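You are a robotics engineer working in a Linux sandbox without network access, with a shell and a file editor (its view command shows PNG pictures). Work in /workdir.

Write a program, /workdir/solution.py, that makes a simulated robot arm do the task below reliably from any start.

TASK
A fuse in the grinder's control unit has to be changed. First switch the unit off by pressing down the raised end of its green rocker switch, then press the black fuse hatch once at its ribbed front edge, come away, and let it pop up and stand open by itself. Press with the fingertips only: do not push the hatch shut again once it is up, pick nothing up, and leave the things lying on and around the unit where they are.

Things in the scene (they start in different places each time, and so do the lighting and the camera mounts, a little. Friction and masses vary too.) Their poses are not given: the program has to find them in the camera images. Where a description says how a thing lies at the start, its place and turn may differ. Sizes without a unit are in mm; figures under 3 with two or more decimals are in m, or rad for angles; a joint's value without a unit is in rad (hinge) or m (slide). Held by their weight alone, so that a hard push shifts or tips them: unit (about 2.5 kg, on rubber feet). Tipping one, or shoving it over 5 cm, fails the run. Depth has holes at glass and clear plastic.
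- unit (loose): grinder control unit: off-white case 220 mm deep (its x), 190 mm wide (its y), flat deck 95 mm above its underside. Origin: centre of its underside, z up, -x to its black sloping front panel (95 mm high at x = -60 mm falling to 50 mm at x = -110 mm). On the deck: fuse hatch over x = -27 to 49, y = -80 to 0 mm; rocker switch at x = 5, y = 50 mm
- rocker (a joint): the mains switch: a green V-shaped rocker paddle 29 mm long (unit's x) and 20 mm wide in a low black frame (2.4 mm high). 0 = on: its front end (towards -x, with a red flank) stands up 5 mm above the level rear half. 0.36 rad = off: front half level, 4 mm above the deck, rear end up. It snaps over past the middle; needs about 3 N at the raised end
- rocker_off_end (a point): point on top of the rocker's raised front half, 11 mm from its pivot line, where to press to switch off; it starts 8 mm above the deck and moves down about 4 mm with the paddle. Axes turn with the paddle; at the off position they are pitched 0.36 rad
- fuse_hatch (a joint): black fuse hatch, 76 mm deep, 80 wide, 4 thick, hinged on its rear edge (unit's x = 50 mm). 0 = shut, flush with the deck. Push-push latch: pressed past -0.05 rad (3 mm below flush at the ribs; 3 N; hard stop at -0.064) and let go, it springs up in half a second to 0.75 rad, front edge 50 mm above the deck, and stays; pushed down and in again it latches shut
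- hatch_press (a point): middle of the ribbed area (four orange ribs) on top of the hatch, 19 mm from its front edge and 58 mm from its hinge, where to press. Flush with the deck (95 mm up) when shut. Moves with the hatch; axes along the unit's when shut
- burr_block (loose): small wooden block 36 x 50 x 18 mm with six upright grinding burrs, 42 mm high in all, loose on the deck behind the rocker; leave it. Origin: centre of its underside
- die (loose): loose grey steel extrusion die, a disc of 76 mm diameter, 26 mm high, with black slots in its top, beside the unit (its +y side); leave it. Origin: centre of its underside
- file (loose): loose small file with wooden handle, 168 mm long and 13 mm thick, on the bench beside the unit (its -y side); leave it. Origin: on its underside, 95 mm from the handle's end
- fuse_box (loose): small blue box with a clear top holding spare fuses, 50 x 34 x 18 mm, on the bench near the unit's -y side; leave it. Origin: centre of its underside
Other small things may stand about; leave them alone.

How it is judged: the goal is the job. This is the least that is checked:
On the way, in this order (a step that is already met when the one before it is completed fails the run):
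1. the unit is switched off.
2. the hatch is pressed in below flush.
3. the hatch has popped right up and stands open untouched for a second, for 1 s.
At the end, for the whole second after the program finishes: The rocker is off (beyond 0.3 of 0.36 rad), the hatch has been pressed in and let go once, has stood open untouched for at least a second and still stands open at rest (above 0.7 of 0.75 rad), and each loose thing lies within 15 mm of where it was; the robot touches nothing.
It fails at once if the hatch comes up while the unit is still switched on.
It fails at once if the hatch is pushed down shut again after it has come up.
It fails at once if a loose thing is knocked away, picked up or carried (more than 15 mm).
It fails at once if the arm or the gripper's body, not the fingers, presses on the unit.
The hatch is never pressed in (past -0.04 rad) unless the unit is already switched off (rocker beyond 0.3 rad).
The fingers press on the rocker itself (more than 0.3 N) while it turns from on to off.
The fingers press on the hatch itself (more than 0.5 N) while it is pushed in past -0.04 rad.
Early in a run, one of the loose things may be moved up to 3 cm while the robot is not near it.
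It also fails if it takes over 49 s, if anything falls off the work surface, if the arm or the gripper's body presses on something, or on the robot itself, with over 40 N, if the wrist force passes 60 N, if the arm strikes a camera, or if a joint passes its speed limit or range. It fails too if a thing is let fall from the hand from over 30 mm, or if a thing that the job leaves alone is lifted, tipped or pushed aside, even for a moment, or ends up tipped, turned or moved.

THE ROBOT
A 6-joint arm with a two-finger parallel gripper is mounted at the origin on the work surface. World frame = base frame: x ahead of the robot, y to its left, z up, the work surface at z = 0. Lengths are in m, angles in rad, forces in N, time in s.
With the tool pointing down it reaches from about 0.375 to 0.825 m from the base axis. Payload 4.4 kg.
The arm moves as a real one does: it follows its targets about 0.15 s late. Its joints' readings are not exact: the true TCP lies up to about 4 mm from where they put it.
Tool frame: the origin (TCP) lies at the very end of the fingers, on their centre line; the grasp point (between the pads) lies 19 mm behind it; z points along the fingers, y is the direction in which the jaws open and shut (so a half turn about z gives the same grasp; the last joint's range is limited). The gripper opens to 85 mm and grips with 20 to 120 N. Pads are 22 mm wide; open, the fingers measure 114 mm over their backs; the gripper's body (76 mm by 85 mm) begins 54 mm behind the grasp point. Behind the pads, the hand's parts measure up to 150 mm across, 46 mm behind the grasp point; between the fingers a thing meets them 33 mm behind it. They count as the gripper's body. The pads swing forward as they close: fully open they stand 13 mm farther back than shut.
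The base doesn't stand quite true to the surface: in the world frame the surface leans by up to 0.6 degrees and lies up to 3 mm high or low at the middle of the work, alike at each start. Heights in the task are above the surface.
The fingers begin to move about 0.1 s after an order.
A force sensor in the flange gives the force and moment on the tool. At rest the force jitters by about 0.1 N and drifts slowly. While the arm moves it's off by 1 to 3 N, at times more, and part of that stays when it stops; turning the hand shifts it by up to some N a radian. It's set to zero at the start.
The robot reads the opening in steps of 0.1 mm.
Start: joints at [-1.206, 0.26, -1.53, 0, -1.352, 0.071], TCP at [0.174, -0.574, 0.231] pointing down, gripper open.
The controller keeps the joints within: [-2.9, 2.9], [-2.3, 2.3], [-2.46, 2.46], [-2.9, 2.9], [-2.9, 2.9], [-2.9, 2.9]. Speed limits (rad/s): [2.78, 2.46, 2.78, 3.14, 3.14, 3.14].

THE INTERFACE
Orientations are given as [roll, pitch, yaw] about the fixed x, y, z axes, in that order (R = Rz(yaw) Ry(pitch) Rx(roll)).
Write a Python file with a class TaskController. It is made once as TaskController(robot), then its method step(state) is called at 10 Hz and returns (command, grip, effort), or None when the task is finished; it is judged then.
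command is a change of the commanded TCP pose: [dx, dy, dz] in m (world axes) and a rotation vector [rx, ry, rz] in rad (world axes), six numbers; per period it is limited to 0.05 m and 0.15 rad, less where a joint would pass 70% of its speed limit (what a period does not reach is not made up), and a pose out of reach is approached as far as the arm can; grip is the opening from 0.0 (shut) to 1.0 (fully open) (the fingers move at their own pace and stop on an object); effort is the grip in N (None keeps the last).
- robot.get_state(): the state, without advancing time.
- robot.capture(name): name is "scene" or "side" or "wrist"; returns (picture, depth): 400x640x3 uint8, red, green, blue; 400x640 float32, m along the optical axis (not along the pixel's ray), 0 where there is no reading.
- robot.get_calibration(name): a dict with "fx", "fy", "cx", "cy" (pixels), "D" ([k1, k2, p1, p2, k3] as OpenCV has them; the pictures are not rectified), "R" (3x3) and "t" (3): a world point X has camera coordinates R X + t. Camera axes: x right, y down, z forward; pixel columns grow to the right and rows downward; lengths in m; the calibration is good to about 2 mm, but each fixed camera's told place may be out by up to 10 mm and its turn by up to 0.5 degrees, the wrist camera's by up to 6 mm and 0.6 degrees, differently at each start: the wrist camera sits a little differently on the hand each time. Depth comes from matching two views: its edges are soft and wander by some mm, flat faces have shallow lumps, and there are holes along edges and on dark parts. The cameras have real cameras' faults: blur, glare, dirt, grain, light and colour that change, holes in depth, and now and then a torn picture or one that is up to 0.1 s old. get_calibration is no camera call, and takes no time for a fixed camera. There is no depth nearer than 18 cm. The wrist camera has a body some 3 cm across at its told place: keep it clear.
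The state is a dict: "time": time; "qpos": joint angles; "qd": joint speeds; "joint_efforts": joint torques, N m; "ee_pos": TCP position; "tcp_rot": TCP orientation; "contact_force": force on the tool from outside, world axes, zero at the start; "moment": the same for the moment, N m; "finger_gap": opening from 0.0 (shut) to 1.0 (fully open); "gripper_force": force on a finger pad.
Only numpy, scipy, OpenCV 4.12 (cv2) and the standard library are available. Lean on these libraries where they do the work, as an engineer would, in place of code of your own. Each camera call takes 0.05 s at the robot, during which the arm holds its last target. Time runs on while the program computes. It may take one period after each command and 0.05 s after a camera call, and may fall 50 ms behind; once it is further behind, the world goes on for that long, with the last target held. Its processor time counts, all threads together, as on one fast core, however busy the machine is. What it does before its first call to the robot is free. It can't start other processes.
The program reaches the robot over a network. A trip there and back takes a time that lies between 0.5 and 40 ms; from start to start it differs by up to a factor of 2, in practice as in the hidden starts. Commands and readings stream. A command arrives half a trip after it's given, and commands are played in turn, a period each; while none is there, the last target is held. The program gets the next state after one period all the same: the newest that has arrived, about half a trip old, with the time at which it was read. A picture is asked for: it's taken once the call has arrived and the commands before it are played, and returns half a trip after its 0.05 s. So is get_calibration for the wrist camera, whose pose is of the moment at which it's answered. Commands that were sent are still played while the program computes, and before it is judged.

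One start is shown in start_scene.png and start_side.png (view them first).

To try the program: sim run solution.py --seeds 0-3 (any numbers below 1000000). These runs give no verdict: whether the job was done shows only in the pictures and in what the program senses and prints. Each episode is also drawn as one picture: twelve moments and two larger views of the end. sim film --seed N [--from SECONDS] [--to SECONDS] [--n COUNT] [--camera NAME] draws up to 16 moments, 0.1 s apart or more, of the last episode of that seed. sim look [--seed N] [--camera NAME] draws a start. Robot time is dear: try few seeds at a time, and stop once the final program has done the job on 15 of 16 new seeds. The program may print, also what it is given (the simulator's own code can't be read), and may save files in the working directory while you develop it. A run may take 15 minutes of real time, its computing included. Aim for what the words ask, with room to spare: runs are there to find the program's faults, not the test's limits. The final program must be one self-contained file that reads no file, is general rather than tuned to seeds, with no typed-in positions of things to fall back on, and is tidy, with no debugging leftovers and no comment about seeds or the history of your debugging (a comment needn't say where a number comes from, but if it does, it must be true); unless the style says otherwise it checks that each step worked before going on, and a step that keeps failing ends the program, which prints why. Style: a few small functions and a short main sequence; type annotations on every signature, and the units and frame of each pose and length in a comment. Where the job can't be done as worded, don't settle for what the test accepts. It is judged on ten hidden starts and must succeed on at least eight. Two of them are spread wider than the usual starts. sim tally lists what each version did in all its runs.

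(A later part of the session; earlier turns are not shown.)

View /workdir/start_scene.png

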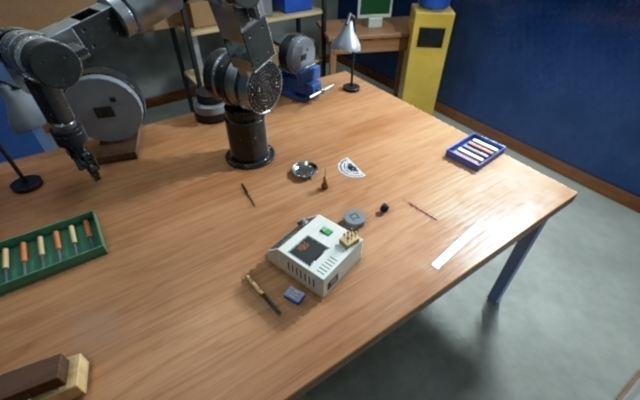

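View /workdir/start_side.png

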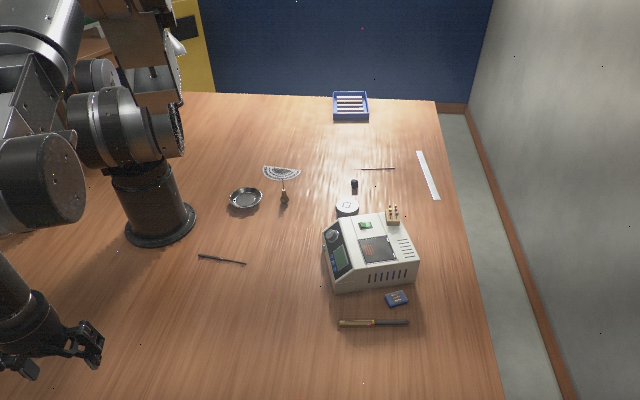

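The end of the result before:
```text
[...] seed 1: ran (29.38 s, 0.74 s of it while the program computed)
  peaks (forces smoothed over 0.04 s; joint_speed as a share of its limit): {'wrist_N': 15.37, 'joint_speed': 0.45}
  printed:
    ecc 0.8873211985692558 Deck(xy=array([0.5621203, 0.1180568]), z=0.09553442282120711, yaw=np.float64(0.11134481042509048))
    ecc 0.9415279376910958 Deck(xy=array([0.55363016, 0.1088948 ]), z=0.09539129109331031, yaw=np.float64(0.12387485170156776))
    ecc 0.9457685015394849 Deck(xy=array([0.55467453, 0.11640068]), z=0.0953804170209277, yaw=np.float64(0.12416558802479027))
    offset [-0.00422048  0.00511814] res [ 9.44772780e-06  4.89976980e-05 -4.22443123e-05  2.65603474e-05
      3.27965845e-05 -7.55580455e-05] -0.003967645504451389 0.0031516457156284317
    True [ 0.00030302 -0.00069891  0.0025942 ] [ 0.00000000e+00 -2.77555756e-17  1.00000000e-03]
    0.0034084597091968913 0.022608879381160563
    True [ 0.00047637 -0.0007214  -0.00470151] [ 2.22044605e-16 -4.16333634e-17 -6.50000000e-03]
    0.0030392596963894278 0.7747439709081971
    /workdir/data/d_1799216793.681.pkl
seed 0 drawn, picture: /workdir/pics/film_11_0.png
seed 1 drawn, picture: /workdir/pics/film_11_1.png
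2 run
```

```bash
cd /workdir; cat > lg.py <<'E'
import glob,pickle,sys,cv2,numpy as np
np.set_printoptions(suppress=True,linewidth=200)
fs=sorted(glob.glob('data/d_*'))[-2:]
rows=[]
for f in fs:
    v,log=pickle.load(open(f,'rb'))
    rows.append(np.hstack([a[0][...,::-1] for n,a,s in v[-4:]]))
cv2.imwrite('a.png',np.vstack([np.vstack([r[:,:1280],r[:,1280:]]) for r in rows]))
for s,c in log[120:]: print(round(s['time'],2),(c*1e3).round(1),((s['ee_pos']-c)*1e3).round(1),round(s['ee_pos'][2]*1e3,1),s['contact_force'].round(1),round(s['finger_gap'],3))
E
python3 lg.py
```

View /workdir/pics/film_11_1.png

View /workdir/a.png

```text
13.04 [541.4 160.  116.4] [ 0.1 -0.3  0.8] 117.2 [1.  4.1 0.2] 0.0
13.22 [541.4 160.  116.4] [ 0.1 -0.3  0.8] 117.2 [ 0.9  4.  -0.2] 0.0
13.32 [541.4 160.  116.4] [ 0.  -0.   0.8] 117.2 [ 1.3  4.3 -0.1] 0.0
13.43 [541.4 160.  115.9] [-0.1  0.2  1.3] 117.2 [ 1.3  4.  -0.2] 0.0
13.53 [541.4 160.  115.4] [-0.1  0.2  1.8] 117.2 [1.2 4.2 0. ] 0.0
13.62 [541.4 160.  114.9] [-0.1  0.2  2.3] 117.2 [1.6 4.2 0.3] 0.0
13.72 [541.4 160.  114.4] [0.6 0.5 2.7] 117.1 [ 1.   4.4 -0.1] 0.0
13.82 [541.4 160.  113.9] [0.5 0.5 2.6] 116.5 [ 1.3  4.4 -0.6] 0.0
13.93 [541.4 160.  113.4] [0.7 0.1 2.4] 115.8 [ 0.9  4.6 -0.3] 0.0
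14.03 [541.4 160.  112.9] [0.8 0.1 2.3] 115.2 [ 1.2  4.  -0.3] 0.0
14.12 [541.4 160.  112.4] [1.  0.2 2.5] 114.9 [1.2 4.6 0.1] 0.0
14.22 [541.4 160.  111.9] [1.3 0.3 2.8] 114.7 [1.  4.4 0.2] 0.0
14.32 [541.4 160.  111.4] [1.5 0.4 3.1] 114.5 [0.9 4.5 0.3] 0.0
14.43 [541.4 160.  110.9] [1.7 0.5 3.3] 114.2 [ 1.1  4.2 -0.1] 0.0
14.53 [541.4 160.  110.4] [1.9 0.5 3.4] 113.8 [ 0.4  4.6 -0.1] 0.0
14.62 [541.4 160.  109.9] [2.  0.6 3.5] 113.4 [ 0.9  4.5 -0.1] 0.0
14.72 [541.4 160.  109.4] [2.1 0.6 3.6] 113.0 [0.9 4.4 0.3] 0.0
14.82 [541.4 160.  108.9] [1.2 0.3 2.9] 111.7 [1.2 3.9 0.4] 0.0
14.93 [541.4 160.  108.4] [ 0.3 -0.1  2.1] 110.5 [0.7 4.1 0.2] 0.0
15.03 [541.4 160.  107.9] [ 0.1 -0.1  2. ] 109.8 [1.1 3.7 0.1] 0.0
15.12 [541.4 160.  107.4] [ 0.2 -0.1  2. ] 109.4 [0.8 3.9 0.5] 0.0
15.22 [541.4 160.  106.9] [ 0.2 -0.1  2. ] 108.9 [1.  4.2 0.1] 0.0
15.32 [541.4 160.  106.4] [ 0.2 -0.1  2. ] 108.4 [ 1.2  4.1 -0.1] 0.0
15.43 [541.4 160.  105.9] [ 0.1 -0.1  1.9] 107.8 [1.3 3.9 0.5] 0.0
15.53 [541.4 160.  105.4] [ 0.1 -0.2  1.9] 107.3 [0.9 4.3 0.1] 0.0
15.62 [541.4 160.  104.9] [ 0.1 -0.1  1.9] 106.8 [ 1.   4.  -0.3] 0.0
15.72 [541.4 160.  104.4] [ 0.1 -0.1  1.9] 106.3 [ 1.  4. -0.] 0.0
15.82 [541.4 160.  103.9] [ 0.1 -0.2  1.9] 105.8 [ 0.8  4.6 -0.2] 0.0
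15.93 [541.4 160.  103.4] [ 0.1 -0.2  1.9] 105.3 [ 0.6  4.6 -0.2] 0.0
16.02 [541.4 160.  102.9] [ 0.1 -0.2  1.9] 104.8 [0.5 4.3 0.3] 0.0
16.12 [541.4 160.  102.4] [ 0.1 -0.2  1.9] 104.3 [0.5 4.1 0.1] 0.0
16.23 [541.4 160.  101.9] [ 0.1 -0.2  1.9] 103.8 [0.3 4.3 0.4] 0.0
16.32 [541.4 160.  101.4] [ 0.1 -0.2  1.9] 103.3 [1.  4.4 0.6] 0.0
16.43 [541.4 160.  100.9] [ 0.1 -0.1  2. ] 102.9 [0.  3.8 4.1] -0.0
16.52 [541.4 160.  100.4] [ 0.1 -0.1  2.1] 102.5 [-0.5  3.7  2.4] 0.0
16.62 [541.4 160.   99.9] [ 0.  -0.2  2. ] 101.9 [-1.3  3.9  3.9] 0.0
16.73 [541.4 160.   99.4] [ 0.  -0.2  1.8] 101.2 [-0.4  4.4  1.8] 0.0
16.82 [541.4 160.   98.9] [-0.  -0.2  1.8] 100.6 [-0.   4.   0.6] 0.0
16.93 [541.4 160.   98.4] [ 0.2 -0.4  1.8] 100.2 [0.9 4.4 0.3] 0.0
17.02 [541.4 160.   97.9] [ 0.3 -0.7  1.9] 99.7 [0.5 4.3 0.3] 0.0
17.12 [541.4 160.   97.4] [ 0.3 -0.7  1.9] 99.3 [0.7 4.6 0.5] 0.0
17.23 [541.4 160.   96.9] [ 0.3 -0.7  1.9] 98.8 [ 0.7  4.6 -0.1] 0.0
17.32 [541.4 160.   96.4] [ 0.3 -0.7  1.9] 98.3 [ 0.7  4.3 -0.1] 0.0
17.43 [541.3 160.   96.8] [ 0.4 -0.7  1.1] 98.0 [-1.   4.4 10.3] 0.0
17.52 [540.8 159.9  99.5] [ 1.  -0.6 -1.7] 97.9 [-2.5  3.8 15.2] -0.0
17.62 [539.6 159.8 105.6] [ 2.2 -0.4 -7.7] 97.9 [-3.1  3.8 15.3] -0.0
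17.73 [537.7 159.5 115.1] [  4.1  -0.2 -17.2] 97.9 [-3.   4.  15.2] -0.0
17.82 [535.2 159.2 127.2] [  6.4   0.  -28.7] 98.5 [ 1.5  4.8 -0.4] 0.0
17.93 [532.5 158.9 140.9] [  5.7  -0.9 -37.6] 103.3 [ 1.4  4.7 -0.9] 0.0
18.02 [529.8 158.5 154.5] [  5.5  -1.7 -40. ] 114.5 [ 1.5  4.7 -1.1] 0.0
18.12 [527.3 158.2 166.7] [  5.4  -2.4 -36.8] 129.9 [1.2 4.3 0.2] 0.0
18.23 [525.4 158.  176.2] [  3.9  -2.9 -30.8] 145.4 [0.5 4.  0.5] 0.0
18.32 [524.2 157.9 182.2] [  2.9  -1.9 -22.4] 159.9 [1.4 4.8 0.2] 0.0
18.43 [523.7 157.8 184.9] [  2.8  -0.5 -12.9] 172.1 [0.8 4.5 0.6] 0.0
18.52 [523.6 157.8 185.4] [ 2.1  0.1 -5.4] 179.9 [0.6 4.6 1.1] 0.0
18.62 [523.6 157.8 185.4] [ 0.9  0.  -1.8] 183.6 [ 0.9  3.8 -0.3] 0.0
18.73 [523.6 157.8 185.4] [-0.1 -0.2 -0.9] 184.4 [ 1.2  3.9 -0.1] 0.0
18.82 [523.6 157.8 185.4] [-0.5 -0.4 -0.9] 184.5 [ 1.5  4.1 -0.1] 0.0
18.93 [523.6 157.8 185.4] [-0.7 -0.4 -0.9] 184.5 [ 1.5  4.2 -0.2] 0.0
19.02 [523.6 157.8 185.4] [-0.7 -0.4 -0.9] 184.5 [1.1 3.9 0.1] 0.0
19.12 [523.7 157.5 185.1] [-0.8 -0.1 -0.5] 184.6 [ 0.8  3.6 -0.7] 0.0
19.31 [524.3 155.8 183.6] [-0.3  2.   2.8] 186.3 [ 1.7  3.8 -0.2] 0.0
19.41 [525.7 151.7 180. ] [-1.6  6.1  6.6] 186.6 [ 1.5  4.4 -0.3] 0.0
19.51 [528.1 145.2 174.1] [-4.  12.6 12.5] 186.6 [ 1.6  4.2 -0.3] 0.0
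19.61 [531.2 136.4 166.2] [-6.7 20.4 20.4] 186.6 [-0.1  4.4 -0.1] 0.0
19.71 [535.  125.8 156.7] [-5.2 27.  29. ] 185.7 [0.4 3.9 1.2] 0.0
19.81 [539.1 114.4 146.4] [-5.4 30.  32.8] 179.2 [2.4 3.3 0.8] 0.0
19.91 [543.2 102.9 136.1] [-8.  30.  30.8] 166.8 [1.2 4.8 0.4] 0.0
20.01 [546.9  92.3 126.6] [-10.   28.3  26.7] 153.3 [0.4 4.1 0. ] 0.0
20.11 [550.1  83.5 118.7] [-9.9 25.3 22.7] 141.3 [ 0.4  4.9 -0.6] 0.0
20.21 [552.4  77.  112.8] [-8.1 20.8 18.6] 131.4 [0.6 5.4 0.4] 0.0
20.31 [553.8  73.  109.2] [-5.9 15.2 13.9] 123.1 [ 1.   4.1 -0.8] 0.0
20.41 [554.5  71.2 107.6] [-3.8  9.2  8.7] 116.4 [ 0.8  4.4 -0.5] 0.0
20.51 [554.6  70.9 107.4] [-2.   4.2  4.2] 111.5 [1.7 4.5 0.2] 0.0
20.61 [554.6  70.9 107.4] [-0.9  1.3  1.5] 108.9 [ 0.7  3.4 -0.2] 0.0
20.71 [554.6  70.9 107.4] [-0.3  0.4  0.8] 108.1 [1.2 4.1 0.2] 0.0
20.81 [554.6  70.9 107.4] [0.  0.3 0.8] 108.2 [0.8 3.9 0.6] 0.0
20.91 [554.6  70.9 107.4] [0.1 0.3 0.8] 108.2 [0.6 3.9 0.2] 0.0
21.08 [554.6  70.9 107.4] [0.1 0.3 0.8] 108.2 [0.7 4.3 0.3] 0.0
21.18 [554.6  70.9 107.4] [0.1 0.3 0.8] 108.2 [0.7 3.8 0.3] 0.0
21.28 [554.6  70.9 106.9] [0.1 0.  1.3] 108.2 [0.9 4.2 0.2] 0.0
21.38 [554.6  70.9 106.4] [ 0.2 -0.3  1.8] 108.2 [0.8 4.  0.3] 0.0
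21.48 [554.6  70.9 105.9] [ 0.2 -0.3  2.3] 108.2 [0.7 4.5 0.2] 0.0
21.58 [554.6  70.9 105.4] [ 0.8 -0.2  2.8] 108.2 [1.1 4.2 0.1] 0.0
21.68 [554.6  70.9 104.9] [ 0.9 -0.2  3. ] 107.8 [1.3 4.3 0.9] 0.0
21.78 [554.6  70.9 104.4] [ 0.1 -0.4  2.1] 106.5 [1.3 4.4 0. ] 0.0
21.88 [554.6  70.9 103.9] [-0.4 -0.5  1.4] 105.3 [1.  4.4 0.2] 0.0
21.98 [554.6  70.9 103.4] [-0.3 -0.4  1.4] 104.8 [0.7 4.4 0.1] 0.0
22.08 [554.6  70.9 102.9] [-0.1 -0.4  1.6] 104.5 [1.  4.5 0. ] 0.0
22.18 [554.6  70.9 102.4] [ 0.2 -0.3  1.9] 104.3 [0.9 4.6 0.3] 0.0
22.28 [554.6  70.9 101.9] [ 0.4 -0.3  2.2] 104.1 [1.1 4.1 0.3] 0.0
22.38 [554.6  70.9 101.4] [ 0.6 -0.3  2.3] 103.7 [1.  3.8 0.5] 0.0
22.48 [554.6  70.9 100.9] [-0.  -0.4  1.8] 102.7 [1.3 4.1 0.3] 0.0
22.58 [554.6  70.9 100.4] [-0.4 -0.5  1.5] 101.9 [1.1 4.3 0.5] 0.0
22.68 [554.6  70.9  99.9] [-0.1 -0.8  1.6] 101.5 [1.2 4.1 0.7] 0.0
22.78 [554.6  70.9  99.4] [ 0.1 -0.8  1.8] 101.2 [1.  4.4 0.6] 0.0
22.88 [554.6  70.9  98.9] [ 0.3 -0.7  2. ] 100.9 [1.1 4.7 0.4] 0.0
22.98 [554.6  70.9  98.4] [ 0.5 -0.7  2.2] 100.5 [1.2 4.4 0.6] 0.0
23.08 [554.6  70.9  97.9] [ 0.7 -0.7  2.3] 100.2 [1.2 5.  0.4] 0.0
23.18 [554.6  70.9  97.4] [ 0.2 -0.8  1.9] 99.3 [1.1 4.4 0.3] 0.0
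23.28 [554.6  70.9  96.9] [-0.3 -0.9  1.6] 98.5 [0.7 4.7 0.5] 0.0
23.38 [554.6  70.9  96.4] [-0.1 -0.8  1.7] 98.0 [1.3 4.4 0.6] 0.0
23.48 [554.6  70.9  95.9] [ 0.  -0.8  1.8] 97.7 [1.1 4.2 0.5] 0.0
23.58 [554.6  70.9  95.4] [ 0.2 -0.8  2. ] 97.3 [0.7 4.7 0.2] 0.0
23.68 [554.6  70.9  94.9] [ 0.4 -0.7  2.1] 97.0 [1.  4.7 0. ] 0.0
23.78 [554.6  70.9  94.4] [ 0.6 -0.7  2.2] 96.6 [1.3 4.5 0.3] 0.0
23.88 [554.6  70.9  93.9] [ 0.5 -0.7  2.1] 96.0 [1.2 4.6 0.2] 0.0
23.98 [554.6  70.9  93.4] [-0.2 -0.8  1.7] 95.0 [1.2 5.  0.1] 0.0
24.08 [554.6  70.9  92.9] [-0.2 -0.8  1.7] 94.6 [0.6 4.1 1.9] 0.0
24.18 [554.6  70.9  92.4] [-0.1 -0.8  1.8] 94.2 [-1.2  3.8  2.6] 0.0
24.28 [554.6  70.9  91.9] [ 0.1 -0.8  2. ] 93.9 [-1.3  3.8  2.6] 0.0
24.38 [554.6  70.9  91.4] [ 0.3 -0.8  2.1] 93.5 [-1.7  3.9  2.3] 0.0
24.48 [554.6  70.9  90.9] [ 0.5 -0.7  2.2] 93.1 [-1.4  4.   2.5] 0.0
24.58 [554.6  70.9  90.4] [ 0.5 -0.7  2.1] 92.4 [0.6 4.3 2.5] -0.0
24.68 [554.6  70.9  89.9] [ 0.3 -0.7  1.8] 91.7 [3.  4.7 3. ] -0.0
24.78 [554.6  70.9  89.4] [ 0.4 -0.7  1.9] 91.3 [2.8 5.1 2.5] -0.0
24.88 [554.6  70.9  88.9] [ 0.4 -0.7  2.1] 91.0 [1.9 4.  6.7] -0.0
24.98 [554.5  70.9  89.4] [ 0.6 -0.7  1.3] 90.7 [ 0.2  4.  10.9] -0.0
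25.08 [553.9  70.9  92.3] [ 1.2 -0.6 -1.8] 90.5 [-0.6  4.  14.4] -0.0
25.18 [552.5  70.7  98.9] [ 2.6 -0.5 -8.4] 90.4 [-1.2  3.7 14.9] -0.0
25.28 [550.4  70.4 109.1] [  4.7  -0.2 -18.7] 90.4 [-0.6  3.6 15. ] -0.0
25.38 [547.7  70.1 122.3] [  7.1   0.1 -30.9] 91.4 [2.4 4.9 1.4] -0.0
25.48 [544.6  69.7 137.1] [  6.5  -0.3 -40.1] 97.0 [ 1.7  3.9 -0.7] -0.0
25.58 [541.6  69.3 151.9] [  6.4  -0.6 -42.6] 109.4 [ 1.3  4.3 -0.8] 0.0
25.68 [538.9  69.  165.1] [  6.4  -0.7 -38.9] 126.2 [ 1.9  3.6 -0.9] 0.0
25.78 [536.8  68.7 175.4] [  4.9  -0.6 -32.4] 143.0 [ 0.5  4.4 -0.8] 0.0
25.88 [535.4  68.6 182. ] [  2.2  -0.7 -24.8] 157.2 [ 1.2  4.7 -0.7] 0.0
25.98 [534.8  68.5 184.9] [  1.6  -0.5 -15.3] 169.6 [ 0.3  4.6 -0. ] 0.0
26.08 [534.7  68.5 185.4] [ 1.7 -0.3 -6.6] 178.8 [2.1 4.5 0.4] 0.0
26.18 [534.7  68.5 185.4] [ 1.1 -0.4 -2. ] 183.4 [ 1.2  4.5 -0.1] 0.0
26.28 [534.7  68.5 185.4] [ 0.1 -0.1 -0.9] 184.4 [ 1.2  4.2 -0.4] 0.0
26.38 [534.7  68.5 185.4] [-0.5 -0.3 -0.9] 184.5 [ 1.   4.3 -0.1] 0.0
26.48 [534.7  68.5 185.4] [-0.6 -0.3 -0.9] 184.5 [ 1.5  4.2 -0. ] 0.0
26.67 [534.7  68.5 185.4] [-0.6 -0.3 -0.8] 184.5 [ 1.3  4.1 -0.1] 0.0
26.77 [534.7  68.5 185.4] [-0.5 -0.3 -0.3] 185.1 [1.1 3.9 0.2] 0.0
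26.87 [534.7  68.5 185.4] [-0.3 -0.2  0.2] 185.6 [ 1.2  3.9 -0. ] 0.0
26.97 [534.7  68.5 185.4] [ 0.1 -0.1  0.8] 186.2 [ 0.8  4.2 -0.2] 0.0
27.07 [534.7  68.5 185.4] [ 0.6 -0.   1.2] 186.6 [1.1 4.1 0. ] 0.0
27.17 [534.7  68.5 185.4] [ 0.6 -0.   1.3] 186.7 [ 1.2  4.2 -0.1] 0.0
27.27 [534.7  68.5 185.4] [ 0.6 -0.   1.3] 186.6 [ 1.   4.2 -0.4] 0.0
27.37 [534.7  68.5 185.4] [ 0.6 -0.   1.3] 186.7 [ 1.1  4.1 -0.3] 0.0
27.47 [534.7  68.5 185.4] [ 0.6 -0.   1.3] 186.6 [ 0.9  4.1 -0.2] 0.0
27.57 [534.7  68.5 185.4] [ 0.6 -0.   1.3] 186.7 [ 0.8  4.1 -0.4] 0.0
27.67 [534.7  68.5 185.4] [ 0.6 -0.   1.3] 186.7 [ 1.   4.1 -0.1] 0.0
27.77 [534.7  68.5 185.4] [ 0.6 -0.   1.3] 186.7 [ 0.9  4.3 -0.2] 0.0
27.87 [534.7  68.5 185.4] [ 0.6 -0.   1.3] 186.7 [ 0.9  4.3 -0.5] 0.0
27.97 [534.7  68.5 185.4] [ 0.6 -0.   1.3] 186.7 [ 1.1  4.2 -0.5] 0.0
28.07 [534.7  68.5 185.4] [ 0.6 -0.   1.3] 186.7 [ 1.   4.1 -0.1] 0.0
```

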